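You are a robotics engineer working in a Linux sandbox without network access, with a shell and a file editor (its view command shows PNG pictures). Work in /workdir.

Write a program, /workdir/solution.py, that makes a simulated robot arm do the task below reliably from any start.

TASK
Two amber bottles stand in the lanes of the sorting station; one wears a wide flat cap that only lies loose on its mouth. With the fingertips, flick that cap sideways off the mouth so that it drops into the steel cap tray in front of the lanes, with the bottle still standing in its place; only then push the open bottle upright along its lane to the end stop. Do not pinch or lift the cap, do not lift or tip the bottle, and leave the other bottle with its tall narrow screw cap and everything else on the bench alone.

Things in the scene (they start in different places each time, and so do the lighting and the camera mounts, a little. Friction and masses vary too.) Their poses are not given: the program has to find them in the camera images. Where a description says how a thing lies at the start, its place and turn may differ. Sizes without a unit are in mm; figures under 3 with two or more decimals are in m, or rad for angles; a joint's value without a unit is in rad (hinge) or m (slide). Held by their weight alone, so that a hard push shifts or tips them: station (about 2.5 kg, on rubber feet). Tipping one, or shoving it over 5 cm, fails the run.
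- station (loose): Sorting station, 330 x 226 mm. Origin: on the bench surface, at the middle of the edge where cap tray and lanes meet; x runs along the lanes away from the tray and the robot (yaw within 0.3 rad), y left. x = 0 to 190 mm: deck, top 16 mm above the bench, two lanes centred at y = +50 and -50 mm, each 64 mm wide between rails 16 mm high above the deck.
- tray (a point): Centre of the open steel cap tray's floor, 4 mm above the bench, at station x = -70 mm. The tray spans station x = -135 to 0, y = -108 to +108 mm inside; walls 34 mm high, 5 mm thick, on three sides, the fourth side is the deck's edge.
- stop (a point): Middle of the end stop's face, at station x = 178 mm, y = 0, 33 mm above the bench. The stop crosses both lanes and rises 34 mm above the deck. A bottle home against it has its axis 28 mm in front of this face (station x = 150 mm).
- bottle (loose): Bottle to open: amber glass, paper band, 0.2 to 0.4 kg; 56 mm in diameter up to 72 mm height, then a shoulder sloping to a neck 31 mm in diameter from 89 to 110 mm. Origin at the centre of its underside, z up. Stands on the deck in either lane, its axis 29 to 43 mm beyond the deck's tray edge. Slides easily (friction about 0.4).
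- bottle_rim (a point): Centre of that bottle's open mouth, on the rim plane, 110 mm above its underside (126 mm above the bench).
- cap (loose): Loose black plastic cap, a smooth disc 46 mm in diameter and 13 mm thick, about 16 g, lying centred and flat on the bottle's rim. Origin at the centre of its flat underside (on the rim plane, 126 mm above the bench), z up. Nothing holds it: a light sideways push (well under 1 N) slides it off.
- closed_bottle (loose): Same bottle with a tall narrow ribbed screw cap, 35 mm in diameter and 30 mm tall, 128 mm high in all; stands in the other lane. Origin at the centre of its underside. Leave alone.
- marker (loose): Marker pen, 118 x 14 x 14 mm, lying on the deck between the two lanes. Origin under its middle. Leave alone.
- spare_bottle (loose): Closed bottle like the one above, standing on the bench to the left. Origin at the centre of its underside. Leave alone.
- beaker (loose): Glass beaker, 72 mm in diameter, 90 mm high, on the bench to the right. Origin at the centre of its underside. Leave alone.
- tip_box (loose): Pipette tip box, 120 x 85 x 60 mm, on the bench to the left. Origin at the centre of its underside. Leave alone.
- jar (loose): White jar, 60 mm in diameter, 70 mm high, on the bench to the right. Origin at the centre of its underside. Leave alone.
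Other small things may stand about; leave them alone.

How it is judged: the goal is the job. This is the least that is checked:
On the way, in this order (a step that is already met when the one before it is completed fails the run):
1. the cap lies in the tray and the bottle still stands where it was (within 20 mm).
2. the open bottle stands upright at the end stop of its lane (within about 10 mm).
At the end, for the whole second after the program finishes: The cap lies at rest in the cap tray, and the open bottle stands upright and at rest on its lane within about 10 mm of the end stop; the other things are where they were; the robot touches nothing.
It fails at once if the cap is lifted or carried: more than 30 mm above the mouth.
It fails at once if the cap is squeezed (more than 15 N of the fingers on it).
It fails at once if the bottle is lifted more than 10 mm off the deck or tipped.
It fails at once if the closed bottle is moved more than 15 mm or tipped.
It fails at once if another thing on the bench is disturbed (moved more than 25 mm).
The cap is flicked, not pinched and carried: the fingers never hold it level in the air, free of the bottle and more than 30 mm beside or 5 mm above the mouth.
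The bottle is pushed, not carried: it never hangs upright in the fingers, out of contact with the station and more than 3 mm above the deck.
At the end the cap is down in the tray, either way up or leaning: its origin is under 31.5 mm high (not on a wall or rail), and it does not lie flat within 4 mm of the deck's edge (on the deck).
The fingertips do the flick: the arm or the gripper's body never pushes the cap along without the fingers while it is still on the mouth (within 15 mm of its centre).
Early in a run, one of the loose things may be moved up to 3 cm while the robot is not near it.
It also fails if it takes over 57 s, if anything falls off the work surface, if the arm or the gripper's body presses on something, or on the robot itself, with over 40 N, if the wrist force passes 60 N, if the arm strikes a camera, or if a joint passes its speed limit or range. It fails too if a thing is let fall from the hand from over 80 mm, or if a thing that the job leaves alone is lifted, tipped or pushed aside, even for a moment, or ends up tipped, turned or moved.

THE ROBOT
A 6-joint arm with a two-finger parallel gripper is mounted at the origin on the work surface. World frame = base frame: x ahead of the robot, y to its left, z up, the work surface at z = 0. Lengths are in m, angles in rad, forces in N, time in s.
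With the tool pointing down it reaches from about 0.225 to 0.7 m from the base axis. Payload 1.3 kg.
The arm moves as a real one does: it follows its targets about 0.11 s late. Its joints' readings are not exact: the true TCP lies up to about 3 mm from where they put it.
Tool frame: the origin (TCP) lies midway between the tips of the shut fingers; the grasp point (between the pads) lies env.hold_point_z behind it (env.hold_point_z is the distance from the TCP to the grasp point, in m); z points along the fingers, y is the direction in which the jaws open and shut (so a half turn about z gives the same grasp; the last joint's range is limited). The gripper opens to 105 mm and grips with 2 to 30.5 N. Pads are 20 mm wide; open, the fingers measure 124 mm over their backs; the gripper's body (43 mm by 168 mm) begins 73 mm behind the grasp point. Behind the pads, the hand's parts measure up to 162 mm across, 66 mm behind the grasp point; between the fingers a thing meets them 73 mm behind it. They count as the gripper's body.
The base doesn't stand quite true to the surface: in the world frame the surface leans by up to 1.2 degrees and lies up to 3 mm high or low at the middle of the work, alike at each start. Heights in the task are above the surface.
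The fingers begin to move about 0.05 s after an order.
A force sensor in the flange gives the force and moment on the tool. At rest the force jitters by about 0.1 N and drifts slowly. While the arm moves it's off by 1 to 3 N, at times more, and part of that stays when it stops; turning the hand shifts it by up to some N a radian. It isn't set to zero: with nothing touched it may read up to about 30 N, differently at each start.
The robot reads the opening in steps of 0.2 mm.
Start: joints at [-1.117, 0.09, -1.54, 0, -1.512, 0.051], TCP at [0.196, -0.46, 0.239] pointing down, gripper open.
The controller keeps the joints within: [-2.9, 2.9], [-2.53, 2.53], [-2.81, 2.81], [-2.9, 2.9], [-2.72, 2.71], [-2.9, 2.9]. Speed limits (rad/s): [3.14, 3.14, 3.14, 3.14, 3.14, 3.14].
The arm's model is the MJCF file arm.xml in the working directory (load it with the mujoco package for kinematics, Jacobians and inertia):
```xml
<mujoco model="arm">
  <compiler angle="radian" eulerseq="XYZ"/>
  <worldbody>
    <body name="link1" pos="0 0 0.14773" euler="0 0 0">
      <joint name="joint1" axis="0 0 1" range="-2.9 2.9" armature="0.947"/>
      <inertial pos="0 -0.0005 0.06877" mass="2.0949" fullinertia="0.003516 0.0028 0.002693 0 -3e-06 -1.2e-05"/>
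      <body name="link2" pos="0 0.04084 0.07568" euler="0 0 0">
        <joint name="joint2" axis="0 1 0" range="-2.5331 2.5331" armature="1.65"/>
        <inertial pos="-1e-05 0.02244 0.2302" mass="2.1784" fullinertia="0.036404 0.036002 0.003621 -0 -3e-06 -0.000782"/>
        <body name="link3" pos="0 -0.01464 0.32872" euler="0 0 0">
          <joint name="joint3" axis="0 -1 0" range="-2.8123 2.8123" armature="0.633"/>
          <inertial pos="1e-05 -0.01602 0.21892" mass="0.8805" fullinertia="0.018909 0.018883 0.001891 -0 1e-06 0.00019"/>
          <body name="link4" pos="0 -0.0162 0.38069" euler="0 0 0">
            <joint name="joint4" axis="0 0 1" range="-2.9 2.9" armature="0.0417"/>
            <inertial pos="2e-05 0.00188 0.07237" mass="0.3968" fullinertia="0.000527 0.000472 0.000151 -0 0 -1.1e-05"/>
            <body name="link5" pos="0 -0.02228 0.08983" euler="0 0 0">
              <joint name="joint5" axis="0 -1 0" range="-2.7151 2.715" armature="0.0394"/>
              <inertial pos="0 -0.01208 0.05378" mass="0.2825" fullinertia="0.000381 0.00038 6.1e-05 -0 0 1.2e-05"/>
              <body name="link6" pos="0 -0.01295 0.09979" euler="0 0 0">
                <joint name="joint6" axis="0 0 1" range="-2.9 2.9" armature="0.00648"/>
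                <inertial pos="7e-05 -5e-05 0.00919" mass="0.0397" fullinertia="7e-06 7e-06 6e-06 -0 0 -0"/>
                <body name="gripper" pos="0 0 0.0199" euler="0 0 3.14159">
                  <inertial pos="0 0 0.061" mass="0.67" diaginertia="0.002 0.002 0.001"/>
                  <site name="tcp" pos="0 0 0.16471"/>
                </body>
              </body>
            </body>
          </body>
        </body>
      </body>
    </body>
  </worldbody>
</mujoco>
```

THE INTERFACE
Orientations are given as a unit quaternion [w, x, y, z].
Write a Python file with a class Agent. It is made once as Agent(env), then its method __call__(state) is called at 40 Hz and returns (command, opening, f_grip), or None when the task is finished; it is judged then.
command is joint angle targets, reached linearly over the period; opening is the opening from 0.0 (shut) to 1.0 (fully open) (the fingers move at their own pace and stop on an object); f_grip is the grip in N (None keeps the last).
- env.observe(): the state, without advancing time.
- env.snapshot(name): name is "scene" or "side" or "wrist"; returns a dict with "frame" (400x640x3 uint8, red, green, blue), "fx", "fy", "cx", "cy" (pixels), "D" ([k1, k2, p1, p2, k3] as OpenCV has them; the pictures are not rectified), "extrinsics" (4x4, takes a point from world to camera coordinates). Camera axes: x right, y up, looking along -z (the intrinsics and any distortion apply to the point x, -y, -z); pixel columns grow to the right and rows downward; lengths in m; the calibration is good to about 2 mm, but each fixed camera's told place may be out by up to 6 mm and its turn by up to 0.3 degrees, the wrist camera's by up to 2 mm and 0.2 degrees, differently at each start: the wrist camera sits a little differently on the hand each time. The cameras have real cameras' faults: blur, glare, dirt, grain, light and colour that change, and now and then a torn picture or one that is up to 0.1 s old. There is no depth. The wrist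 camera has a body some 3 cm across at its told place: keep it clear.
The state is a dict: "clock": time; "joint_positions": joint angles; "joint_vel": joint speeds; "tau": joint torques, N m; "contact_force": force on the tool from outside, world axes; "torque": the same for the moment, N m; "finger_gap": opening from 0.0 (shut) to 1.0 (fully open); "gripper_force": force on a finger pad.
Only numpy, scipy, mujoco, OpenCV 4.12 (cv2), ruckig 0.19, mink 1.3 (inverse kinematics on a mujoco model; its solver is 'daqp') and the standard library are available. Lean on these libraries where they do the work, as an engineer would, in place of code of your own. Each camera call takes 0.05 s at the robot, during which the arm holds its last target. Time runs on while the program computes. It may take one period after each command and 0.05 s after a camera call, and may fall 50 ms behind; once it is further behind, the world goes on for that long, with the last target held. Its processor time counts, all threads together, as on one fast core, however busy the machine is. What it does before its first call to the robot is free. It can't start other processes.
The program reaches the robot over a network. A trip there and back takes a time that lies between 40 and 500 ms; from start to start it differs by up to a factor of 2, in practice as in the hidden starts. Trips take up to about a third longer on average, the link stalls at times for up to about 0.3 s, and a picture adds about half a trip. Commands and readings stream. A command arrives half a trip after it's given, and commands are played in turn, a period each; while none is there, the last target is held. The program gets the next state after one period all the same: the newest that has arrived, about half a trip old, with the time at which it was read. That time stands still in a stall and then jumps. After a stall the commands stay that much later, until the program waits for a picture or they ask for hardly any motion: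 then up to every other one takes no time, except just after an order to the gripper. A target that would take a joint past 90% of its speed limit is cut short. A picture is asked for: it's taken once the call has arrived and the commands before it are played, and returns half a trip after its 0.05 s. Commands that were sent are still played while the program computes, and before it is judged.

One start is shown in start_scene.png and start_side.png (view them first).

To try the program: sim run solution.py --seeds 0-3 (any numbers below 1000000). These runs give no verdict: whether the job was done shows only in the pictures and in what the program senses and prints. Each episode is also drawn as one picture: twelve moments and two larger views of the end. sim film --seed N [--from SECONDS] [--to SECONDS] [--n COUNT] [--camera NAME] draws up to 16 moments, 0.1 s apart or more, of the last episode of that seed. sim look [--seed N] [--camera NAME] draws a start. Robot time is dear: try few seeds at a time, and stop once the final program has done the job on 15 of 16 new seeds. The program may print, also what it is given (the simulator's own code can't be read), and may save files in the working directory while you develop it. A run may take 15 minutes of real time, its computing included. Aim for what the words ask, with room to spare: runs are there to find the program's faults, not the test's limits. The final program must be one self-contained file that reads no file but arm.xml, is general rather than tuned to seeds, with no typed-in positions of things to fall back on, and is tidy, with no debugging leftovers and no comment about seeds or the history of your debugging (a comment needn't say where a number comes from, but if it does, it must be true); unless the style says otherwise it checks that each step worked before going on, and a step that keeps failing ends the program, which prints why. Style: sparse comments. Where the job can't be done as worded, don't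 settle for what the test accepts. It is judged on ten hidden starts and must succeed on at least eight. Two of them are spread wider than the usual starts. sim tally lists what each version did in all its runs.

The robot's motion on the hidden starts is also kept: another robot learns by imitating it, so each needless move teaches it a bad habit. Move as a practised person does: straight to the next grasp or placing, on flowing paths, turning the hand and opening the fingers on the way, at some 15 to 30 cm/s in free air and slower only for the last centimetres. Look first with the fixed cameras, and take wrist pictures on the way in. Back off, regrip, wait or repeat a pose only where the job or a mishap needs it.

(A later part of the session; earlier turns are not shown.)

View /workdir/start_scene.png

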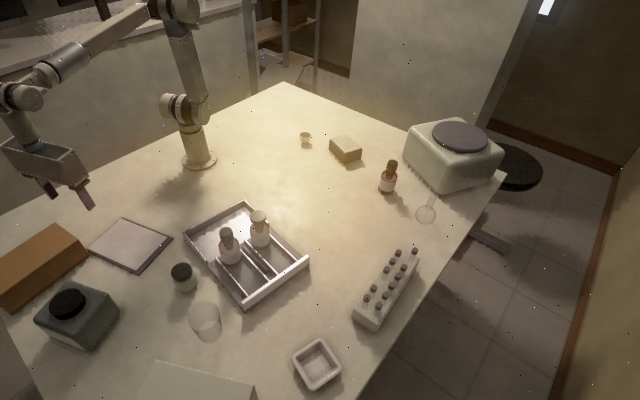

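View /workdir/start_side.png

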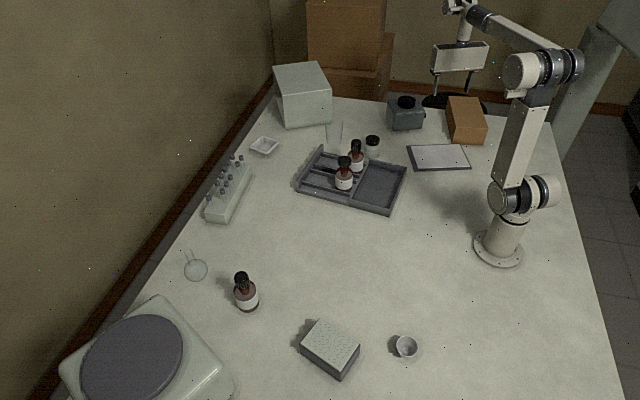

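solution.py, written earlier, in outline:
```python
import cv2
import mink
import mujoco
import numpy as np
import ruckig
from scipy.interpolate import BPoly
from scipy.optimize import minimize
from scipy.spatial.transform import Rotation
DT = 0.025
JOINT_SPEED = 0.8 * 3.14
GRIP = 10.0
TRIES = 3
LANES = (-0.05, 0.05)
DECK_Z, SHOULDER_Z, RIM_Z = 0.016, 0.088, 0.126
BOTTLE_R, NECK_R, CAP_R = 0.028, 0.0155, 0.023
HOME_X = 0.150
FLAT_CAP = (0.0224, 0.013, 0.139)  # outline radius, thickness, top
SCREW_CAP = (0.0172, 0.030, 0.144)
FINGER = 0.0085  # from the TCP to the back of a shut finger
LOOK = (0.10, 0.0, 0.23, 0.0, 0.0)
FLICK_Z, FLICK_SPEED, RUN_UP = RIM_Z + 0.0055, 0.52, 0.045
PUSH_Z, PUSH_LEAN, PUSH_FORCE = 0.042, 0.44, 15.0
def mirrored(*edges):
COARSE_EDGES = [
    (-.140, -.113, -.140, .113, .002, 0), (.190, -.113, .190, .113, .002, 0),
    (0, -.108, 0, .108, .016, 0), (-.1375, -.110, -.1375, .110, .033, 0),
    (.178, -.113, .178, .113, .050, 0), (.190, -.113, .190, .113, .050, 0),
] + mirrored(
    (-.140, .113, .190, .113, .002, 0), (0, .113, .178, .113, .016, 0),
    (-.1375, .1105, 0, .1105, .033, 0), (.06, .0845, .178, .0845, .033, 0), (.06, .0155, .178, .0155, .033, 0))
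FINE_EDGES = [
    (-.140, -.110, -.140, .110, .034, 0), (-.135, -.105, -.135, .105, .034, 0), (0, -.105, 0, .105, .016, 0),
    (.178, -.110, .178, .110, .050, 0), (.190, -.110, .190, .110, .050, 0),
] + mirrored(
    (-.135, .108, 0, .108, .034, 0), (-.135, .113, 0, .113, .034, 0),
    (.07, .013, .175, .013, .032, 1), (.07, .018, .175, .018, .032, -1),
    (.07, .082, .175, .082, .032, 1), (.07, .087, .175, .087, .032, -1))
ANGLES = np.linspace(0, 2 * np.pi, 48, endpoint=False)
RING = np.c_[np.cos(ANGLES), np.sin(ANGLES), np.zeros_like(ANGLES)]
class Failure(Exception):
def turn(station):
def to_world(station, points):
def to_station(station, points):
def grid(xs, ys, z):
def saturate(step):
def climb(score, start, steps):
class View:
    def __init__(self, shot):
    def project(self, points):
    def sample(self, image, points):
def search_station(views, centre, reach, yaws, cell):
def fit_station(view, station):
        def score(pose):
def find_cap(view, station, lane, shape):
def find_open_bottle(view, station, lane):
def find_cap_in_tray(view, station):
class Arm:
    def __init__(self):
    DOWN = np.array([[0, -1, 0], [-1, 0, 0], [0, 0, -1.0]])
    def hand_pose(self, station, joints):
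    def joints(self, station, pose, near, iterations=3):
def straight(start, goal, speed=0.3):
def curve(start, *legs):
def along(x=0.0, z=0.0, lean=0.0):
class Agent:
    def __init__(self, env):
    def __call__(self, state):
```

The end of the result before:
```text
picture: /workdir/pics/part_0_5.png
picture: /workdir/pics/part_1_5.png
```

```bash
cd /workdir; sim film --seed 5 --from 5.4 --to 6.5 --n 12 --camera wrist; cat > dev/h.py <<'E'
import sys;sys.path.insert(0,'.')
from solution import *
import pickle
np.set_printoptions(precision=4,suppress=True,linewidth=150)
S,out,log=pickle.load(open(sys.argv[1],'rb'));a=Arm()
for k in range(int(sys.argv[2]),min(len(log),int(sys.argv[3])),int(sys.argv[4])):
    st,q=log[k];print(k,round(st['clock'],3),a.hand_pose(S,q)[:3]*1e3,a.hand_pose(S,st['joint_positions'])[:3]*1e3,(st['contact_force']@turn(S)).round(1))
E
python dev/h.py data/run_005.pkl 135 195 1
```

```text
picture: /workdir/pics/part_2_5.png
135 4.367 [111.3912  32.771  167.1926] [104.7312   3.6512 226.5808] [-2.7  8.3  1.5]
136 4.425 [112.1028  35.3102 162.2208] [105.9821   6.4964 221.8173] [-3.6  8.1  2.3]
137 4.45 [112.7823  37.7347 157.4735] [106.4155   8.0526 218.6908] [-2.8  8.5  1.4]
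138 4.483 [113.4205  40.0119 153.0149] [106.9654  10.5223 213.6274] [-2.8  7.5  1.1]
139 4.508 [114.0082  42.1088 148.909 ] [107.3663  12.5976 209.2613] [-3.4  6.9  2.3]
140 4.525 [114.5362  43.9929 145.22  ] [107.6415  14.073  206.1532] [-3.9  7.   2.2]
141 4.55 [114.9975  45.639  141.9969] [108.1106  16.4027 201.3306] [-4.1  8.   1.7]
142 4.575 [115.3911  47.0434 139.2471] [108.6414  18.8666 196.2989] [-3.5  6.7  2. ]
143 4.592 [115.717   48.2061 136.9705] [109.0308  20.5801 192.8866] [-3.6  7.   1.8]
144 4.617 [115.9752  49.1274 135.1665] [109.6442  23.1673 187.7224] [-2.9  7.9  1.1]
145 4.633 [116.1695  49.8208 133.8089] [110.0522  24.9417 184.2246] [-3.7  7.8  1.8]
146 4.658 [116.3087  50.3176 132.8362] [110.6678  27.6023 178.9964] [-3.3  7.1  1.9]
147 4.683 [116.4021  50.6506 132.1841] [111.0279  30.0875 173.9426] [-4.1  7.9  0.8]
148 4.725 [116.4587  50.8526 131.7886] [111.6664  33.6349 166.664 ] [-3.2  8.4  1.3]
149 4.75 [116.4878  50.9563 131.5855] [112.2742  35.7029 162.6892] [-3.4  7.2  1.9]
150 4.783 [116.4985  50.9945 131.5107] [113.1322  38.4663 157.525 ] [-2.5  7.6  1.9]
151 4.808 [116.5  51.  131.5] [113.7015  40.4775 153.6958] [-2.4  8.3  1.1]
152 4.825 [116.0933  51.     131.5   ] [114.0349  41.7705 151.1995] [-2.6  8.8  0.9]
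153 4.85 [113.5792  51.     131.5   ] [114.4324  43.5863 147.561 ] [-2.8  8.3  1.2]
154 4.883 [107.7664  51.     131.5   ] [114.8419  45.7454 143.1533] [-2.8  8.8  0.7]
155 4.908 [ 98.4628  51.     131.5   ] [115.0762  47.0991 140.2171] [-2.4  8.6  0.5]
156 4.933 [ 86.4754  51.     131.5   ] [115.2965  48.1999 137.7894] [-2.6  8.   1.4]
157 4.933 [ 73.5  51.  131.5] [115.2965  48.1999 137.7894] [-2.6  8.   1.4]
158 4.958 [ 60.5  51.  131.5] [115.4725  49.1062 135.7939] [-2.9  8.1  0.6]
159 4.983 [ 47.5032  51.     131.5   ] [115.633   49.8009 134.256 ] [-3.3  7.5  0.3]
160 5.033 [ 34.7354  51.     131.5   ] [115.9652  50.6459 132.4051] [-3.1  8.2  1.4]
161 5.058 [ 22.73  51.   131.5 ] [116.11    50.8722 131.9687] [-2.8  8.1  1.4]
162 5.083 [ 11.9335  51.     131.5   ] [116.1642  51.0182 131.6396] [-2.9  7.6  2. ]
163 5.108 [  2.668  51.    131.5  ] [115.6681  51.0192 130.624 ] [-0.7  7.6  1.3]
164 5.117 [ -4.8696  51.     131.5   ] [115.143   51.0111 130.128 ] [-0.5  7.7  1.2]
165 5.117 [-10.6073  51.     131.5   ] [115.143   51.0111 130.128 ] [-0.5  7.7  1.2]
166 5.133 [-14.598  51.    131.5  ] [113.5662  50.9735 129.1651] [-0.   7.8  0.2]
167 5.158 [-17.0192  51.     131.5   ] [109.5264  50.832  127.7583] [0.5 8.  0.8]
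168 5.208 [-18.1738  51.     131.5   ] [ 94.5764  50.6229 125.6012] [-1.3  7.7  0.4]
169 5.233 [-18.4892  51.     131.5   ] [ 84.3246  50.5835 125.0896] [-1.4  7.6 -0.7]
170 5.267 [-18.5  51.  131.5] [ 69.0351  50.6218 124.9928] [-1.3  7.7 -1.1]
171 5.292 [-18.5  51.  131.5] [ 56.8615  50.6808 125.2555] [-2.3  8.   0.9]
172 5.317 [-18.5  51.  131.5] [ 44.6154  50.7345 125.6342] [-2.1  7.6  0.7]
173 5.342 [-18.5  51.  131.5] [ 32.798   50.8374 126.0761] [-2.7  8.3 -1.1]
174 5.358 [-18.5  51.  131.5] [ 25.341   50.8613 126.3877] [-2.3  8.6 -1.1]
175 5.367 [-18.5  51.  131.5] [ 21.7726  50.8701 126.5227] [-2.5  7.3  0. ]
176 5.392 [-18.5  51.  131.5] [ 11.8885  50.9371 126.9455] [-3.4  7.7  0.6]
177 5.417 [-18.5  51.  131.5] [  3.4119  50.9428 127.302 ] [-3.8  7.2  0.5]
178 5.475 [-18.5  51.  131.5] [-10.3531  50.9703 127.9673] [-3.2  7.4  1.6]
179 5.508 [-18.5  51.  131.5] [-14.6509  51.012  128.2595] [-3.7  8.1  2.1]
180 5.533 [-18.5  51.  131.5] [-16.5537  51.0357 128.4153] [-3.8  8.1  1.6]
181 5.558 [-18.5  51.  131.5] [-17.6177  51.0414 128.5774] [-3.2  6.8  1.2]
182 5.583 [-18.5  51.  131.5] [-18.1097  51.0223 128.771 ] [-2.5  7.2  1.1]
183 5.6 [-18.4981  51.     131.4692] [-18.263   51.021  128.8866] [-3.   7.4  0.9]
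184 6.5 [-18.4857  51.     131.2675] [-18.44    50.9172 131.5074] [-2.8  8.2  0.5]
185 6.517 [-18.4549  51.     130.7611] [-18.447   50.8878 131.4938] [-2.4  8.2  0.6]
186 6.542 [-18.4003  51.     129.8534] [-18.4237  50.8998 131.4867] [-2.8  8.3  0.6]
187 6.6 [-18.3187  51.     128.4813] [-18.4265  50.895  131.5118] [-2.7  8.5  0.8]
188 6.625 [-18.2092  51.     126.6123] [-18.4515  50.9052 131.4633] [-2.6  8.3  0.7]
189 6.65 [-18.0723  51.     124.2403] [-18.4293  50.9078 131.529 ] [-2.6  8.1  0.5]
190 6.675 [-17.9103  51.     121.3827] [-18.4373  50.9104 131.5014] [-2.8  8.4  0.7]
191 6.7 [-17.7268  51.     118.0766] [-18.4467  50.8971 131.4949] [-2.6  8.2  0.5]
192 6.725 [-17.5261  51.     114.3755] [-18.4464  50.9019 131.4836] [-2.6  8.2  0.4]
193 6.742 [-17.3137  51.     110.3456] [-18.4478  50.8909 131.492 ] [-2.5  8.1  0.8]
194 6.758 [-17.0952  51.     106.0625] [-18.4529  50.9278 131.5115] [-2.7  8.3  0.3]
```

View /workdir/pics/part_2_5.png

```bash
cd /workdir; cat > dev/i.py <<'E'
import sys;sys.path.insert(0,'.')
from solution import *
import pickle
np.set_printoptions(precision=2,suppress=True,linewidth=190)
S,out,log=pickle.load(open('data/run_005.pkl','rb'));a=Arm()
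m=a.configuration.model;d=mujoco.MjData(m)
U=np.array([q for s,q in log]);J=[1,2,4]
for k in range(148,186):
    st,q=log[k];d.qpos[:]=st['joint_positions'];d.qvel[:]=st['joint_vel'];mujoco.mj_forward(m,d)
    print(k,round(st['clock'],3),(q-U[151])[J]*1e3,(st['joint_positions']-U[151])[J]*1e3,st['joint_vel'][J],(st['tau']-d.qfrc_bias)[J])
M=np.zeros((6,6));mujoco.mj_fullM(m,M,d.qM) if hasattr(d,'qM') else mujoco.mj_fullM(m,d,M);print(M)
E
python dev/i.py
```

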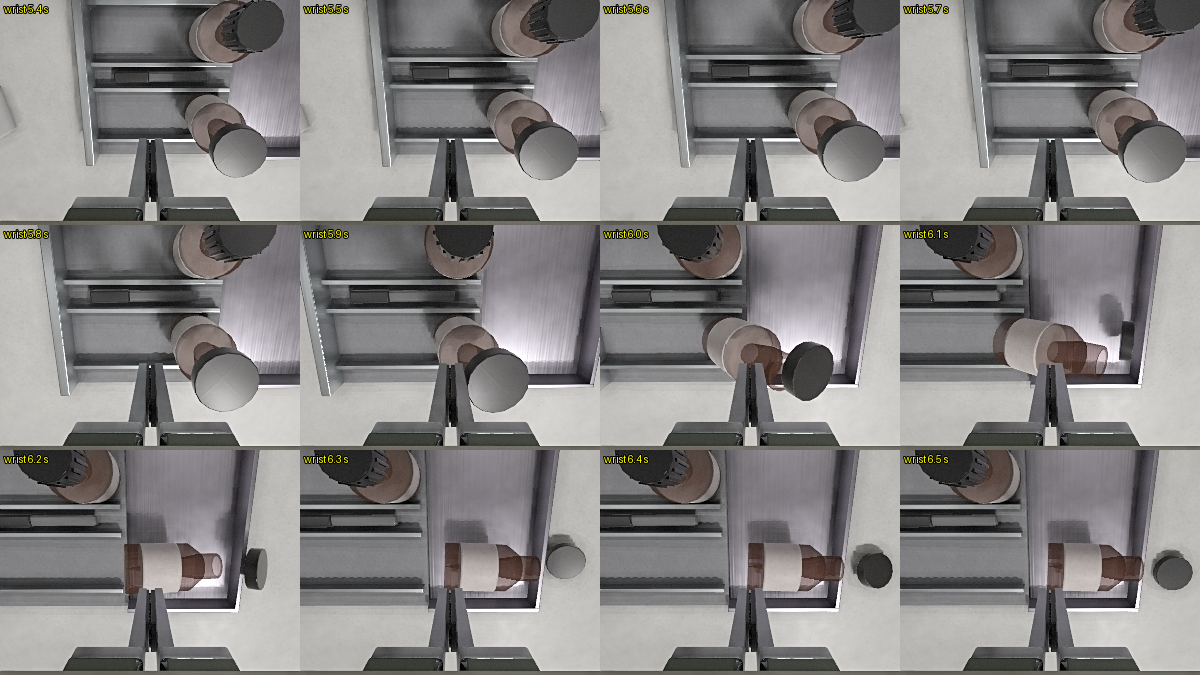

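```text
148 4.725 [-0.37  0.1  -0.51] [-39.62  20.2  -64.26] [ 0.17 -0.11  0.3 ] [ 4.8  -1.37  0.54]
149 4.75 [-0.11  0.03 -0.15] [-35.45  17.48 -56.67] [ 0.17 -0.1   0.3 ] [ 5.43 -1.7   0.52]
150 4.783 [-0.01  0.   -0.02] [-29.8   14.28 -46.71] [ 0.17 -0.09  0.29] [ 5.57 -1.89  0.49]
151 4.808 [0. 0. 0.] [-25.55  12.   -39.56] [ 0.17 -0.09  0.28] [ 5.26 -1.86  0.48]
152 4.825 [-1.32 -1.87  0.55] [-22.73  10.58 -35.05] [ 0.17 -0.08  0.27] [ 4.95 -1.78  0.46]
153 4.85 [ -9.48 -13.36   3.88] [-18.63   8.5  -28.75] [ 0.16 -0.08  0.24] [ 4.45 -1.63  0.46]
154 4.883 [-28.15 -39.53  11.38] [-13.6    6.08 -21.38] [ 0.14 -0.07  0.2 ] [ 3.78 -1.43  0.45]
155 4.908 [-57.55 -80.33  22.79] [-10.19   4.55 -16.68] [ 0.13 -0.06  0.17] [ 3.41 -1.33  0.44]
156 4.933 [ -94.65 -131.13   36.48] [ -7.35   3.3  -12.68] [ 0.1  -0.05  0.14] [ 3.16 -1.27  0.44]
157 4.933 [-133.99 -184.1    50.12] [ -7.35   3.3  -12.68] [ 0.1  -0.05  0.14] [ 3.16 -1.27  0.44]
158 4.958 [-172.71 -235.32   62.61] [-4.99  2.31 -9.43] [ 0.08 -0.04  0.12] [ 3.07 -1.27  0.44]
159 4.983 [-210.86 -284.86   74.01] [-3.17  1.55 -6.83] [ 0.06 -0.02  0.09] [ 3.11 -1.32  0.43]
160 5.033 [-247.89 -332.07   84.18] [-0.89  0.76 -3.33] [ 0.03 -0.01  0.05] [ 3.3  -1.62  0.44]
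161 5.058 [-282.42 -375.27   92.86] [-0.43  0.45 -2.12] [ 0.01 -0.02  0.05] [ 2.14 -2.54  0.44]
162 5.083 [-313.27 -413.2    99.94] [-0.58 -0.48 -0.7 ] [-0.01 -0.06  0.08] [-6.19 -5.1   0.48]
163 5.108 [-339.65 -445.12  105.48] [-1.81 -4.44  2.24] [-0.11 -0.28  0.14] [-15.08  -8.9    0.23]
164 5.117 [-361.06 -470.67  109.62] [-2.96 -7.13  3.51] [-0.17 -0.37  0.17] [-17.92  -9.52   0.23]
165 5.117 [-377.33 -489.89  112.56] [-2.96 -7.13  3.51] [-0.17 -0.37  0.17] [-17.92  -9.52   0.23]
166 5.133 [-388.64 -503.13  114.5 ] [ -7.02 -14.93   6.72] [-0.32 -0.57  0.22] [-22.96 -10.56   0.19]
167 5.158 [-395.5  -511.13  115.63] [-18.28 -33.81  13.33] [-0.59 -0.94  0.3 ] [-26.69 -11.39   0.11]
168 5.208 [-398.78 -514.93  116.15] [-60.87 -97.73  31.18] [-1.09 -1.56  0.39] [-24.27  -8.17   0.23]
169 5.233 [-399.67 -515.96  116.3 ] [ -90.36 -139.26   41.33] [-1.26 -1.74  0.41] [-20.71  -6.     0.34]
170 5.267 [-399.7 -516.   116.3] [-134.81 -199.42   55.33] [-1.39 -1.83  0.4 ] [-15.71  -3.57   0.11]
171 5.292 [-399.7 -516.   116.3] [-170.14 -245.63   65.23] [-1.42 -1.84  0.38] [-11.68  -2.05   0.55]
172 5.317 [-399.7 -516.   116.3] [-205.56 -290.93   74.39] [-1.4  -1.77  0.35] [-7.95 -0.49  0.61]
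173 5.342 [-399.7 -516.   116.3] [-239.77 -333.73   82.71] [-1.33 -1.65  0.31] [-4.3   0.75  0.67]
174 5.358 [-399.7 -516.   116.3] [-261.39 -360.32   87.64] [-1.26 -1.54  0.28] [-2.08  1.52  0.71]
175 5.367 [-399.7 -516.   116.3] [-271.68 -372.9    89.9 ] [-1.22 -1.48  0.27] [-1.13  1.8   0.73]
176 5.392 [-399.7 -516.   116.3] [-300.36 -407.47   96.  ] [-1.07 -1.28  0.22] [1.5  2.54 0.77]
177 5.417 [-399.7 -516.   116.3] [-325.05 -436.8   101.01] [-0.9  -1.06  0.18] [3.4  2.98 0.8 ]
178 5.475 [-399.7 -516.   116.3] [-365.76 -484.06  108.95] [-0.5  -0.57  0.1 ] [4.44 2.63 0.77]
179 5.508 [-399.7 -516.   116.3] [-378.97 -498.97  111.64] [-0.3  -0.34  0.07] [2.77 1.55 0.69]
180 5.533 [-399.7 -516.   116.3] [-385.08 -505.79  113.08] [-0.19 -0.21  0.05] [0.91 0.7  0.63]
181 5.558 [-399.7 -516.   116.3] [-388.91 -509.9   114.17] [-0.12 -0.12  0.04] [-0.95 -0.06  0.58]
182 5.583 [-399.7 -516.   116.3] [-391.18 -512.14  114.97] [-0.07 -0.06  0.02] [-2.4  -0.77  0.53]
183 5.6 [-399.84 -516.23  116.59] [-392.1  -512.95  115.32] [-0.05 -0.03  0.02] [-3.13 -1.15  0.5 ]
184 6.5 [-400.72 -517.73  118.51] [-399.69 -515.97  116.39] [-0. -0.  0.] [-4.89 -2.    0.34]
185 6.517 [-402.92 -521.49  123.31] [-399.67 -515.97  116.36] [-0. -0.  0.] [-4.89 -1.99  0.35]
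Traceback (most recent call last):
  File "/workdir/dev/i.py", line 11, in <module>
    M=np.zeros((6,6));mujoco.mj_fullM(m,M,d.qM) if hasattr(d,'qM') else mujoco.mj_fullM(m,d,M);print(M)
                      ~~~~~~~~~~~~~~~^^^^^^^^^^
TypeError: mj_fullM(): incompatible function arguments. The following argument types are supported:
    1. (m: mujoco._structs.MjModel, d: mujoco._structs.MjData, dst: typing.Annotated[numpy.typing.NDArray[numpy.float64], "[m, n]", "flags.writeable", "flags.c_contiguous"]) -> None

Invoked with: <mujoco._structs.MjModel object at 0x7f50d9930770>, array([[0., 0., 0., 0., 0., 0.],
       [0., 0., 0., 0., 0., 0.],
       [0., 0., 0., 0., 0., 0.],
       [0., 0., 0., 0., 0., 0.],
       [0., 0., 0., 0., 0., 0.],
       [0., 0., 0., 0., 0., 0.]]), array([ 1.43,  2.34, -0.03,  1.06, -0.36,  0.01,  0.07, -0.02,  0.02,  0.07,  0.06, -0.  ,  0.04,  0.  ,  0.  ,  0.01,  0.  ,  0.  ,  0.  , -0.  , -0.  ])
```

```bash
cd /workdir; cat > dev/j.py <<'E'
import sys;sys.path.insert(0,'.')
from solution import *
import pickle
from scipy.optimize import least_squares
np.set_printoptions(precision=3,suppress=True,linewidth=190)
m=mujoco.MjModel.from_xml_path('arm.xml');d=mujoco.MjData(m)
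def load(f):
    S,out,log=pickle.load(open(f,'rb'))
    t=np.array([s['clock'] for s,_ in log]);U=np.array([q for _,q in log])
    g=lambda k:np.array([s[k] for s,_ in log])
    return t,U,g('joint_positions'),g('joint_vel'),g('tau')
def dyn(q,v):
    d.qpos[:]=q;d.qvel[:]=v;mujoco.mj_forward(m,d);M=np.zeros((6,6));mujoco.mj_fullM(m,d,M);return M,d.qfrc_bias.copy()
if __name__=='__main__':
  for f in ['col_1','col_2','col_3','col_4','run_005']:
    t,U,Q,V,T=load(f'data/{f}.pkl');_,i=np.unique(t,return_index=True);t,Q,V,T=t[i],Q[i],V[i],T[i]
    A=np.gradient(V,t,axis=0);F=[];MA=[]
    for q,v,a,tau in zip(Q,V,A,T):
        M,b=dyn(q,v);F.append(tau-b-M@a);MA.append(M@a)
    F=np.array(F);MA=np.array(MA);ok=np.r_[False,(t[2:]-t[:-2])<.09,False];print(f)
    for j in (0,1,2,4):
        k=ok&(abs(V[:,j])>.04);X=np.c_[np.sign(V[k,j]),V[k,j],np.ones(k.sum()),MA[k,j]]
        c=np.linalg.lstsq(X,F[k,j],rcond=None)[0];print('  ',j,c,np.std(X@c-F[k,j]).round(2))
  print(M)
E
python dev/j.py
cat > dev/k.py <<'E'
import sys;sys.path.insert(0,'dev')
from j import *
from scipy.signal import lfilter
# controller regression on the fast stroke: tau-g = Kp(r-q)+Kv r' -Kd q' +Ki int + c
for f,sl in [('run_005',(120,184))]+[(f'col_{i}',(-32,None)) for i in (1,2,3,4)]:
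    t,U,Q,V,T=[x[slice(*sl)] for x in load(f'data/{f}.pkl')]
    B=np.array([dyn(q,0*v)[1] for q,v in zip(Q,V)]);E=T-B
    ok=t>t[1]-1e-6 if f[0]=='c' else t>4.8
    tt=np.arange(0,3,.002)
    def fit(x,show=False):
        res=[]
        for j in (1,2,4):
            u=np.interp(tt,np.arange(len(U))*DT+.3,U[:,j]);r=u
            for tau in x[1:]:
                a=np.exp(-.002/max(tau,1e-4));r=lfilter([1-a],[1,-a],r-r[0])+r[0]
            ts=t[ok]-t[1]-x[0]+.3;R=np.interp(ts,tt,r);Rd=np.interp(ts,tt,np.gradient(r,tt));e=R-Q[ok,j]
            I=np.r_[0,np.cumsum(np.diff(ts)*(e[1:]+e[:-1])/2)]
            X=np.c_[e,Rd,-V[ok,j],I,np.ones(len(e))];c=np.linalg.lstsq(X,E[ok,j],rcond=None)[0];res.append((X@c-E[ok,j])/E[ok,j].std())
            if show:print('  ',j,c,res[-1].std().round(3))
        return np.concatenate(res)
    b=min((least_squares(fit,[d0,.03,.02],bounds=([-1,0,0],[1,.2,.2])) for d0 in np.arange(.1,.6,.05)),key=lambda r:r.cost)
    print(f,b.x,b.cost);fit(b.x,True)
E
python dev/k.py
```

```text
col_1
   0 [ 1.679  1.239  0.016 -0.136] 0.12
   1 [ 4.79   3.944 -0.073 -0.09 ] 0.36
   2 [ 1.98   0.715 -0.012 -0.117] 0.14
   4 [ 0.468  0.21  -0.016 -0.082] 0.01
col_2
   0 [ 1.707  1.17  -0.01  -0.134] 0.08
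   1 [ 4.775  4.055 -0.05  -0.091] 0.15
   2 [ 1.978  0.723 -0.012 -0.129] 0.04
   4 [ 0.469  0.182 -0.016  0.021] 0.01
col_3
   0 [ 1.677  1.217  0.033 -0.132] 0.15
   1 [ 4.707  4.13  -0.049 -0.082] 0.23
   2 [ 1.957  0.768 -0.029 -0.119] 0.07
   4 [ 0.468  0.219 -0.018 -0.062] 0.01
col_4
   0 [ 1.7    1.204  0.046 -0.128] 0.11
   1 [ 4.699  4.121 -0.047 -0.086] 0.17
   2 [ 1.926  0.811 -0.021 -0.118] 0.06
   4 [ 0.468  0.201 -0.019 -0.045] 0.01
run_005
   0 [ 1.729  1.054  0.057 -0.135] 0.09
   1 [ 4.772  4.066 -0.047 -0.097] 0.2
   2 [ 1.943  0.812 -0.035 -0.102] 0.09
   4 [ 0.459  0.195 -0.011 -0.151] 0.05
[[ 1.533 -0.033  0.008  0.071  0.008 -0.001]
 [-0.033  2.443 -0.423  0.024 -0.016 -0.   ]
 [ 0.008 -0.423  1.082 -0.023  0.056  0.   ]
 [ 0.071  0.024 -0.023  0.063 -0.002  0.   ]
 [ 0.008 -0.016  0.056 -0.002  0.065  0.   ]
 [-0.001 -0.     0.     0.     0.     0.007]]
run_005 [0.197 0.031 0.031] 2.890158204451615
   1 [528.866  60.23   70.536 424.671   4.049] 0.049
   2 [123.791  22.019  24.763 -10.675  -1.864] 0.093
   4 [18.712 -2.599 -2.303 77.52   0.139] 0.405
col_1 [0.121 0.075 0.075] 1.7788904421501022
   1 [565.055   3.81   21.389 189.667  -4.178] 0.182
   2 [189.156   2.034   8.028  90.055  -1.688] 0.244
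   4 [249.176 -13.738   3.105 634.691   0.47 ] 0.148
col_2 [0.204 0.05  0.05 ] 0.2527598096178832
   1 [1345.853    1.053   52.573  299.472    6.166] 0.076
   2 [636.752  -2.625  20.68  123.511   2.526] 0.088
   4 [306.131  -2.637   6.661 238.173  -0.541] 0.053
col_3 [0.119 0.09  0.09 ] 3.0784194506436724
   1 [477.884   3.711  17.216 615.232   3.895] 0.19
   2 [125.32    5.264   7.132 237.076   1.622] 0.26
   4 [ 184.292   -4.798    7.675 2294.363   -0.416] 0.308
col_4 [0.326 0.047 0.047] 0.05967308701576757
   1 [948.33   70.46   73.987 285.837   4.992] 0.012
   2 [505.905  28.251  31.368 220.537   2.257] 0.026
   4 [423.244   4.511   5.963 327.88   -0.499] 0.055
```

```bash
cd /workdir; cat > dev/l.py <<'E'
import sys;sys.path.insert(0,'dev')
from j import *
from scipy.signal import lfilter
from scipy.interpolate import CubicSpline
import glob
H=.0025;segs=[]
def jac(q):
    d.qpos[:]=q;mujoco.mj_forward(m,d);J=np.zeros((3,6));mujoco.mj_jacSite(m,d,J,None,0);return J
for f in sorted(glob.glob('data/col*')+glob.glob('data/run*')):
    S,out,log=pickle.load(open(f,'rb'));t,U,Q,V,T=load(f)
    if 'col' in f: cuts=[0,104,144,184,len(U)]
    else: cuts=sorted({o[2] for o in out})
    for a,b in zip(cuts[:-1],cuts[1:]):
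        if b-a<20 or a==0: continue
        a+=1;ts,i=np.unique(t[a:b],return_index=True);q,v,tau=Q[a:b][i],V[a:b][i],T[a:b][i]
        E=tau-np.array([dyn(x,0*x)[1] for x in q]);ts=ts-ts[0];tt=np.arange(0,ts[-1],H)
        segs.append(dict(n=(f,a),ts=ts,tt=tt,q=q,v=v,E=CubicSpline(ts,E-E[0])(tt),vv=CubicSpline(ts,v)(tt),U=np.vstack([U[a-2:a],U[a:b]]),J=np.array([jac(x) for x in q])))
def lp(x,tau):
    a=np.exp(-H/tau);return lfilter([1-a],[1,-a],x-x[0],axis=0)+x[0]
from scipy.signal import bilinear
JJ=[0,1,2,4]
def res(x,s,delay,w=.15):
    kp,kd,ki=np.exp(x[:12]).reshape(3,4);al,t1,t2=x[12:15]
    tt=np.arange(-.8,4,H);u=np.array([np.interp(tt,np.arange(len(s['U']))*DT,c) for c in s['U'].T]).T
    r=lp(lp(u,t1),t2);R=np.array([np.interp(s['ts']-delay,tt,c) for c in r.T]).T
    e=np.zeros_like(R)
    for k,j in enumerate(JJ):
        e[:,j]=np.interp(s['ts'],s['tt'],lfilter(*bilinear([1,0],[kd[k],kp[k],ki[k]],1/H),s['E'][:,j]+(1-al)*kd[k]*s['vv'][:,j]))
    D=(R-e-s['q']);D[:,[3,5]]=0;v=s['v'].copy();v[:,[3,5]]=0
    al_=(D*v).sum(1)/((v*v).sum(1)+.02**2);return (D-(1-w)*al_[:,None]*v)*1e3
x=np.r_[np.log([900,950,500,400,70,74,31,6,300,290,220,300]),1,.048,.048]
D0=[min(np.arange(-.1,.7,.01),key=lambda dl:(res(x,s,dl,1)**2).sum()) for s in segs]
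r=least_squares(lambda y:np.concatenate([res(y[:15],s,dl)[:,JJ].ravel() for s,dl in zip(segs,y[15:])]),np.r_[x,D0],loss='cauchy',f_scale=.3,x_scale=np.r_[np.ones(12),.3,.01,.01,np.ones(len(segs))*.01],max_nfev=60)
print(np.exp(r.x[:12]).reshape(3,4),r.x[12:15])
for s,dl in zip(segs,r.x[15:]):
    D=res(r.x[:15],s,dl,0);print(s['n'],round(dl,3),abs(D).max(0)[JJ],abs(np.einsum('nij,nj->ni',s['J'],D)).max(0),abs(res(r.x[:15],s,dl,1)).max().round(1))
E
python dev/l.py
```

```text
[[ 848.766 1263.441  619.852  458.925]
 [  67.287   88.978   33.304    4.117]
 [2955.233 3424.879 1831.291  769.583]] [0.945 0.07  0.021]
('data/col_1.pkl', 105) 0.175 [0.29  0.737 0.682 0.33 ] [0.161 0.181 0.254] 0.8
('data/col_1.pkl', 145) 0.183 [0.987 1.181 1.139 0.339] [0.391 0.611 0.527] 3.4
('data/col_1.pkl', 185) 0.174 [1.816 2.862 1.08  0.876] [0.322 0.896 1.244] 13.8
('data/col_2.pkl', 105) 0.236 [0.432 0.565 0.808 0.273] [0.328 0.262 0.352] 1.2
('data/col_2.pkl', 145) 0.251 [0.764 0.228 1.599 0.291] [0.44  0.518 0.83 ] 2.0
('data/col_2.pkl', 185) 0.226 [0.349 1.696 1.186 0.946] [0.449 0.232 1.493] 6.8
('data/col_3.pkl', 105) 0.198 [0.674 0.674 1.013 0.745] [0.407 0.408 0.467] 2.6
('data/col_3.pkl', 145) 0.178 [0.113 1.778 0.71  0.172] [0.329 0.069 1.413] 1.8
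('data/col_3.pkl', 185) 0.214 [0.426 1.945 1.406 0.878] [0.537 0.324 1.467] 8.0
('data/col_4.pkl', 105) 0.29 [0.103 0.15  0.574 0.424] [0.32  0.055 0.266] 1.2
('data/col_4.pkl', 145) 0.257 [0.233 0.411 0.498 0.208] [0.205 0.103 0.479] 2.1
('data/col_4.pkl', 185) 0.299 [0.985 0.724 0.722 0.751] [0.296 0.435 0.275] 4.1
('data/run_005.pkl', 116) 0.163 [0.612 3.229 2.6   1.678] [1.038 0.413 2.843] 6.7
('data/run_005.pkl', 184) 0.212 [0.951 1.218 2.478 1.964] [1.477 0.833 1.535] 5.1
```

```bash
cd /workdir; cat > dev/air.py <<'E'
import sys
src=open('solution.py').read()
open('dev/air_run.py','w').write(src+'''
class Agent(Agent):
    def run(self):
        self.station=np.zeros(6)
        yield from self.follow(straight(self.pose,np.array([.56,0,.3,0,0])))
        for r,v,dx in ((.56,.45,0),(.64,.45,0),(.64,.3,.03),(.5,.45,-.03)):
            yield from self.follow(straight(self.pose,np.array([r-dx,0,.29,0,0])))
            yield from self.hold(.2); self.look("wrist")
            yield from self.follow(straight(self.pose,np.array([r,0,.19,0,0])))
            yield from self.follow(curve(self.pose,(.07/v,np.array([r-.035,0,.19,0,0]),along(-v)),(.02/v,np.array([r-.055,0,.19,0,0]),along(-v)),(.13/v,np.array([r-.12,0,.19,0,0]),0)))
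            yield from self.hold(1.1); self.look("wrist")
'''+open('dev/hook.py').read())
E
python dev/air.py; sim run dev/air_run.py --seeds 6
```

```text
seed 6: ran (21.09 s)
  peaks (forces smoothed over 0.04 s; joint_speed as a share of its limit): {'wrist_N': 1.91, 'joint_speed': 0.52}
  printed:
    data/run_006.pkl [0. 0. 0. 0. 0. 0.]
seed 6 drawn, picture: /workdir/pics/film_8_6.png
1 run
```

```bash
cd /workdir; cat > dev/m.py <<'E'
import sys;sys.path.insert(0,'dev')
from j import *
from scipy.signal import lfilter
a=Arm();f='data/run_006.pkl'
S,out,log=pickle.load(open(f,'rb'));t,U,Q,V,T=load(f);cuts=[o[2] for o in out]
for n in range(4):
    A,B=cuts[2*n:2*n+2];P=np.array([a.hand_pose(S,q)[:3] for q in Q[A+1:B]])*1e3
    k=np.argmax(P[:,2]<191);x0=P[k:,0].max();print('dip',np.interp(-(x0-np.array([10,25,35,45,55,65,75,90,110])),-P[k:,0],P[k:,2]-190).round(1),P[-1])
A,B=cuts[0:2]
for k in range(A,B):
    print(k,round(t[k],3),(U[k]-U[B-1])[[1,2]]*1e3,(Q[k]-U[B-1])[[1,2]]*1e3,V[k,[1,2]],(T[k]-dyn(Q[k],0*V[k])[1])[[1,2]])
E
python dev/m.py
```

```text
dip [-3.7 -4.8 -4.7 -4.5 -4.3 -4.1 -3.9 -3.5 -2.9] [440.041   0.011 189.991]
dip [-1.8 -2.3 -2.3 -2.2 -2.  -1.7 -1.3 -0.7  0.2] [520.064  -0.01  190.009]
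dip [-4.9 -5.6 -5.3 -5.  -4.7 -4.4 -4.2 -3.8 -3.2] [520.03   -0.004 190.012]
dip [-0.7 -0.8 -0.9 -0.8 -0.6 -0.4 -0.3  0.   0.5] [380.086  -0.016 189.997]
124 3.008 [353.914 592.025] [353.39 611.8 ] [-0.003 -0.026] [ 4.657 -3.024]
125 3.417 [353.893 591.808] [353.436 592.968] [ 0.    -0.004] [ 5.088 -1.982]
126 3.433 [353.835 591.22 ] [353.425 592.932] [ 0.    -0.003] [ 5.126 -1.979]
127 3.458 [353.723 590.075] [353.465 592.851] [-0.001 -0.004] [ 5.183 -1.978]
128 3.483 [353.541 588.193] [353.417 592.764] [-0.    -0.002] [ 5.245 -1.975]
129 3.517 [353.279 585.395] [353.428 592.657] [ 0.002 -0.002] [ 5.319 -1.967]
130 3.542 [352.93 581.51] [353.449 592.602] [ 0.001 -0.003] [ 5.374 -1.967]
131 3.575 [352.496 576.39 ] [353.414 592.513] [-0.002 -0.001] [ 5.459 -1.967]
132 3.6 [351.997 570.01 ] [353.445 592.433] [-0.    -0.003] [ 5.434 -1.977]
133 3.617 [351.466 562.409] [353.492 592.443] [0.007 0.001] [ 5.084 -2.033]
134 3.642 [350.94  553.643] [353.597 592.381] [ 0.006 -0.004] [ 4.859 -2.136]
135 3.667 [350.469 543.882] [353.725 592.193] [ 0.006 -0.01 ] [ 4.703 -2.186]
136 3.692 [350.1   533.347] [353.804 591.875] [-0.   -0.02] [ 4.691 -2.35 ]
137 3.717 [349.875 522.249] [353.819 591.262] [-0.001 -0.031] [ 4.638 -2.542]
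138 3.733 [349.828 510.791] [353.832 590.611] [-0.001 -0.045] [ 4.432 -2.74 ]
139 3.733 [349.983 499.164] [353.832 590.611] [-0.001 -0.045] [ 4.432 -2.74 ]
140 3.792 [350.353 487.545] [353.799 586.129] [-0.002 -0.116] [ 3.283 -3.402]
141 3.808 [350.939 476.098] [353.8   584.011] [ 0.    -0.139] [ 2.946 -3.112]
142 3.833 [351.731 464.973] [353.848 580.22 ] [ 0.    -0.162] [ 2.418 -2.891]
143 3.867 [352.71  454.308] [353.804 574.336] [ 0.    -0.197] [ 1.5   -3.214]
144 3.892 [353.842 444.229] [353.791 568.996] [ 0.001 -0.229] [ 0.824 -3.3  ]
145 3.925 [355.088 434.851] [353.79  560.645] [-0.002 -0.275] [-0.144 -3.635]
146 3.95 [356.397 426.28 ] [353.778 553.218] [ 0.002 -0.321] [-0.643 -3.822]
147 3.975 [357.714 418.614] [353.8   544.658] [ 0.    -0.361] [-0.809 -3.648]
148 3.983 [358.976 411.944] [353.806 541.591] [ 0.001 -0.374] [-0.813 -3.575]
149 4.008 [360.129 406.319] [353.824 531.814] [-0.    -0.407] [-0.685 -3.354]
150 4.042 [361.137 401.707] [353.819 517.661] [ 0.    -0.438] [-0.125 -2.94 ]
151 4.067 [361.971 398.077] [353.828 506.576] [ 0.   -0.45] [ 0.6   -2.656]
152 4.092 [362.619 395.363] [353.839 495.205] [ 0.    -0.455] [ 1.568 -2.363]
153 4.117 [363.093 393.43 ] [353.842 483.923] [-0.002 -0.451] [ 2.757 -2.106]
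154 4.142 [363.415 392.139] [353.88  472.732] [ 0.001 -0.441] [ 4.122 -1.871]
155 4.175 [363.613 391.359] [353.919 458.419] [ 0.007 -0.412] [ 5.416 -1.613]
156 4.2 [363.715 390.958] [354.273 448.331] [ 0.021 -0.39 ] [ 5.559 -1.614]
157 4.225 [363.753 390.811] [354.924 438.873] [ 0.032 -0.362] [ 5.292 -1.418]
158 4.25 [363.758 390.79 ] [355.798 430.122] [ 0.04  -0.338] [ 4.96 -1.23]
159 4.275 [362.943 389.812] [356.897 422.165] [ 0.046 -0.303] [ 4.604 -1.022]
160 4.3 [357.808 383.661] [358.02  415.093] [ 0.045 -0.269] [ 4.287 -0.848]
161 4.325 [345.622 369.134] [359.133 408.892] [ 0.045 -0.227] [ 4.052 -0.652]
162 4.333 [325.39  345.237] [359.499 407.084] [ 0.043 -0.211] [ 3.966 -0.6  ]
163 4.333 [297.835 313.139] [359.499 407.084] [ 0.043 -0.211] [ 3.966 -0.6  ]
164 4.358 [265.344 275.959] [360.525 402.296] [ 0.038 -0.172] [ 3.782 -0.564]
165 4.383 [231.496 238.003] [361.382 398.571] [ 0.033 -0.131] [ 3.703 -0.623]
166 4.442 [197.654 200.852] [362.807 393.242] [ 0.015 -0.055] [ 3.843 -0.986]
167 4.475 [164.021 164.726] [363.198 391.879] [ 0.004 -0.032] [ 3.53 -1.52]
168 4.5 [131.681 130.741] [363.137 391.114] [-0.004 -0.029] [ 0.723 -2.409]
169 4.517 [101.742  99.937] [363.095 390.511] [ 0.    -0.049] [-3.383 -3.561]
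170 4.542 [75.075 73.034] [362.732 388.28 ] [-0.049 -0.153] [-11.409  -5.846]
171 4.567 [52.31  50.467] [359.867 382.396] [-0.19  -0.327] [-17.892  -7.188]
172 4.583 [33.828 32.415] [355.647 375.781] [-0.323 -0.474] [-20.751  -7.951]
173 4.608 [19.746 18.823] [344.862 360.84 ] [-0.544 -0.723] [-23.292  -8.436]
174 4.633 [9.905 9.408] [328.395 339.799] [-0.766 -0.956] [-21.521  -7.115]
175 4.65 [3.869 3.666] [314.869 323.138] [-0.844 -1.02 ] [-12.791  -3.178]
176 4.675 [0.915 0.866] [293.933 298.31 ] [-0.814 -0.945] [-6.052 -0.559]
177 4.717 [0.044 0.041] [259.48  259.268] [-0.877 -0.974] [-14.535  -4.771]
178 4.742 [0. 0.] [236.302 233.682] [-0.979 -1.076] [-15.886  -5.351]
179 4.775 [0. 0.] [201.57  195.968] [-1.092 -1.176] [-13.358  -4.135]
180 4.8 [0. 0.] [173.716 166.295] [-1.126 -1.191] [-10.02   -2.704]
181 4.817 [0. 0.] [154.927 146.582] [-1.121 -1.169] [-7.67  -1.793]
182 4.842 [0. 0.] [127.423 118.207] [-1.072 -1.093] [-4.235 -0.569]
183 4.867 [0. 0.] [101.633  92.182] [-0.986 -0.982] [-1.281  0.371]
184 4.9 [0. 0.] [71.483 62.4  ] [-0.819 -0.795] [1.669 1.153]
185 4.925 [0. 0.] [52.805 44.377] [-0.675 -0.646] [2.948 1.397]
186 4.933 [0. 0.] [47.429 39.22 ] [-0.62  -0.593] [3.185 1.4  ]
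187 4.95 [0. 0.] [37.873 30.159] [-0.525 -0.495] [3.417 1.338]
188 4.975 [0. 0.] [26.499 19.584] [-0.386 -0.354] [3.036 1.   ]
189 5.025 [0. 0.] [13.036  7.338] [-0.172 -0.148] [ 0.195 -0.059]
190 5.05 [0. 0.] [9.659 4.483] [-0.103 -0.083] [-1.345 -0.66 ]
191 5.075 [0. 0.] [7.61  2.948] [-0.061 -0.042] [-2.568 -1.179]
192 5.1 [0. 0.] [6.443 2.249] [-0.034 -0.019] [-3.482 -1.551]
193 5.117 [0. 0.] [5.926 2.027] [-0.024 -0.01 ] [-3.918 -1.73 ]
194 5.117 [0. 0.] [5.926 2.027] [-0.024 -0.01 ] [-3.918 -1.73 ]
195 5.125 [0. 0.] [5.752 1.956] [-0.019 -0.005] [-4.096 -1.801]
196 5.15 [0. 0.] [5.399 1.872] [-0.012 -0.001] [-4.489 -1.932]
197 5.2 [0. 0.] [4.867 1.89 ] [-0.008 -0.001] [-4.848 -2.042]
198 5.225 [0. 0.] [4.618 1.898] [-0.01  0.  ] [-4.93  -2.111]
199 5.258 [0. 0.] [4.282 1.903] [-0.01  -0.002] [-4.944 -2.22 ]
200 5.283 [0. 0.] [3.941 1.84 ] [-0.013 -0.003] [-4.912 -2.135]
201 5.308 [0. 0.] [3.61  1.719] [-0.013 -0.008] [-4.831 -2.088]
202 5.333 [0. 0.] [3.279 1.522] [-0.013 -0.006] [-4.848 -2.002]
203 5.358 [0. 0.] [2.968 1.324] [-0.012 -0.007] [-4.828 -1.992]
204 5.358 [0. 0.] [2.968 1.324] [-0.012 -0.007] [-4.828 -1.992]
205 5.383 [0. 0.] [2.615 1.138] [-0.011 -0.007] [-4.82  -1.968]
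206 5.408 [0. 0.] [2.311 0.993] [-0.013 -0.005] [-4.804 -1.973]
207 5.467 [0. 0.] [1.693 0.706] [-0.01  -0.006] [-4.783 -1.984]
208 5.5 [0. 0.] [1.371 0.559] [-0.008 -0.003] [-4.772 -1.991]
209 5.525 [0. 0.] [1.195 0.498] [-0.008 -0.004] [-4.771 -1.993]
210 5.55 [0. 0.] [1.026 0.45 ] [-0.006 -0.002] [-4.769 -1.99 ]
211 5.575 [0. 0.] [0.845 0.38 ] [-0.006 -0.001] [-4.767 -1.995]
212 5.6 [0. 0.] [0.679 0.35 ] [-0.006 -0.   ] [-4.773 -1.999]
213 5.608 [0. 0.] [0.678 0.326] [-0.004 -0.002] [-4.773 -1.997]
214 5.633 [0. 0.] [0.582 0.259] [-0.003  0.   ] [-4.775 -1.995]
215 5.667 [0. 0.] [0.437 0.215] [-0.002 -0.   ] [-4.783 -1.996]
216 5.692 [0. 0.] [0.351 0.194] [-0.002 -0.001] [-4.783 -1.995]
217 5.717 [0. 0.] [0.294 0.157] [-0.003 -0.002] [-4.781 -1.994]
218 5.733 [0. 0.] [0.246 0.138] [-0.003 -0.   ] [-4.794 -2.   ]
219 5.758 [0. 0.] [0.225 0.098] [-0.004 -0.001] [-4.795 -1.994]
220 5.783 [0. 0.] [0.19  0.103] [-0.002 -0.002] [-4.792 -1.997]
221 5.817 [0. 0.] [0.132 0.056] [-0.001 -0.001] [-4.801 -1.992]
222 5.842 [0. 0.] [0.092 0.064] [-0.002  0.   ] [-4.804 -1.992]
```

```bash
cd /workdir; cat > dev/n.py <<'E'
import sys;sys.path.insert(0,'dev')
from j import *
from scipy.signal import lfilter
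from scipy.interpolate import CubicSpline
import glob
H=.005;segs=[];JJ=[0,1,2,4]
def jac(q):
    d.qpos[:]=q;mujoco.mj_forward(m,d);J=np.zeros((3,6));mujoco.mj_jacSite(m,d,J,None,0);return J
TT=np.arange(0,3,H)
for f in sorted(glob.glob('data/col*')+glob.glob('data/run_00[56]*')):
    S,out,log=pickle.load(open(f,'rb'));t,U,Q,V,T=load(f)
    cuts=[0,104,144,184,len(U)] if 'col' in f else sorted({o[2] for o in out})
    for a,b in zip(cuts[:-1],cuts[1:]):
        if b-a<20 or a==0: continue
        a+=1;b=min(b,a+110);ts,i=np.unique(t[a:b],return_index=True);q,v,tau=Q[a:b][i],V[a:b][i],T[a:b][i]
        n=np.argmax(np.r_[np.diff(ts),1]>.09)+1;ts,q,v,tau=ts[:n],q[:n],v[:n],tau[:n]
        if n<10: continue
        E=tau-np.array([dyn(x,0*x)[1] for x in q]);ts=ts-ts[0];tc=np.minimum(TT,ts[-1])
        segs.append(dict(n=(f,a),ts=ts,q=q[:,JJ],v=v[:,JJ],E=CubicSpline(ts,E)(tc)[:,JJ],vv=CubicSpline(ts,v)(tc)[:,JJ],U=U[a-2:b,JJ],J=np.array([jac(x)[:,JJ] for x in q])))
EE=np.stack([s['E'] for s in segs],1);VV=np.stack([s['vv'] for s in segs],1);E0=np.array([s['U'][0]-s['q'][0] for s in segs])
def lp(x,tau):
    a=np.exp(-H/tau);return lfilter([1-a],[1,-a],x-x[0],axis=0)+x[0]
from functools import lru_cache
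@lru_cache(4)
def errs(x,mode):
    x=np.array(x);kp,kd,ki=np.exp(x[:12]).reshape(3,4);al=x[12];e0,v0=np.exp(x[15:17])
    e=E0.copy();I=EE[0]-kp*e;out=[];a=1-np.exp(-H*kp/kd)
    sp=abs(VV) if mode==0 else abs(VV).max(-1,keepdims=True)
    G=ki*kp*H/(1+(sp/v0)**2);X=EE+(1-al)*kd*VV
    for k in range(len(TT)):
        out.append(e);e=e+a*((X[min(k+1,len(TT)-1)]-I)/kp-e);I=I+G[k]*np.clip(e,-e0,e0)
    return np.array(out)
def res(x,i,delay,w=.15):
    s=segs[i];e=errs(tuple(x),MODE)[:,i]
    tt=np.arange(-.8,4,H);u=np.array([np.interp(tt,np.arange(len(s['U']))*DT,c) for c in s['U'].T]).T
    r=lp(lp(u,x[13]),x[14]);R=np.array([np.interp(s['ts']-delay,tt,c) for c in r.T]).T
    D=R-np.array([np.interp(s['ts'],TT,c) for c in e.T]).T-s['q'];v=s['v']
    al_=(D*v).sum(1)/((v*v).sum(1)+.02**2);return (D-(1-w)*al_[:,None]*v)*1e3
for MODE in (0,1):
  x=np.r_[np.log([1200,1700,1000,500,70,90,35,6,6,6,6,6]),1,.048,.046,np.log([.003,.05])];n=len(segs)
  D0=[min(np.arange(-.1,.7,.02),key=lambda dl:(res(x,i,dl,1)**2).sum()) for i in range(n)]
  sp=np.zeros((sum(s['q'].size for s in segs),17+n));sp[:,:17]=1;o=0
  for i,s in enumerate(segs): sp[o:o+s['q'].size,17+i]=1;o+=s['q'].size
  r=least_squares(lambda y:np.concatenate([res(y[:17],i,y[17+i]).ravel() for i in range(n)]),np.r_[x,D0],loss='soft_l1',f_scale=.2,x_scale=np.r_[np.ones(12),.3,.01,.01,1,1,np.ones(n)*.01],max_nfev=50,jac_sparsity=sp)
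  print(MODE,r.cost,np.exp(r.x[:12]).reshape(3,4),r.x[12:15],np.exp(r.x[15:17]))
  print([abs(np.einsum('nij,nj->ni',s['J'],res(r.x[:17],i,r.x[17+i],0)))[:,2].max().round(1).item() for i,s in enumerate(segs)])
E
python dev/n.py
```

```text
0 178.02268715285317 [[ 724.516 1172.236  573.464  385.938]
 [  71.67    84.906   33.517   10.479]
 [   2.81     2.261    2.764    1.988]] [0.992 0.054 0.049] [0.006 0.481]
[0.2, 0.6, 0.3, 0.1, 0.6, 0.3, 0.4, 1.0, 0.8, 0.3, 0.4, 0.4, 0.5, 0.7, 0.6, 0.9, 2.5, 1.9, 0.9, 1.1]
1 94.85568579914342 [[ 751.333 1133.936  551.378  398.316]
 [  72.149   86.567   36.212    9.739]
 [   6.349    5.431    5.986    5.606]] [0.996 0.063 0.039] [0.008 0.214]
[0.1, 0.7, 0.3, 0.1, 0.2, 0.3, 0.4, 0.5, 0.9, 0.2, 0.2, 0.3, 0.3, 0.4, 0.7, 0.4, 1.0, 0.4, 0.6, 0.3]
```

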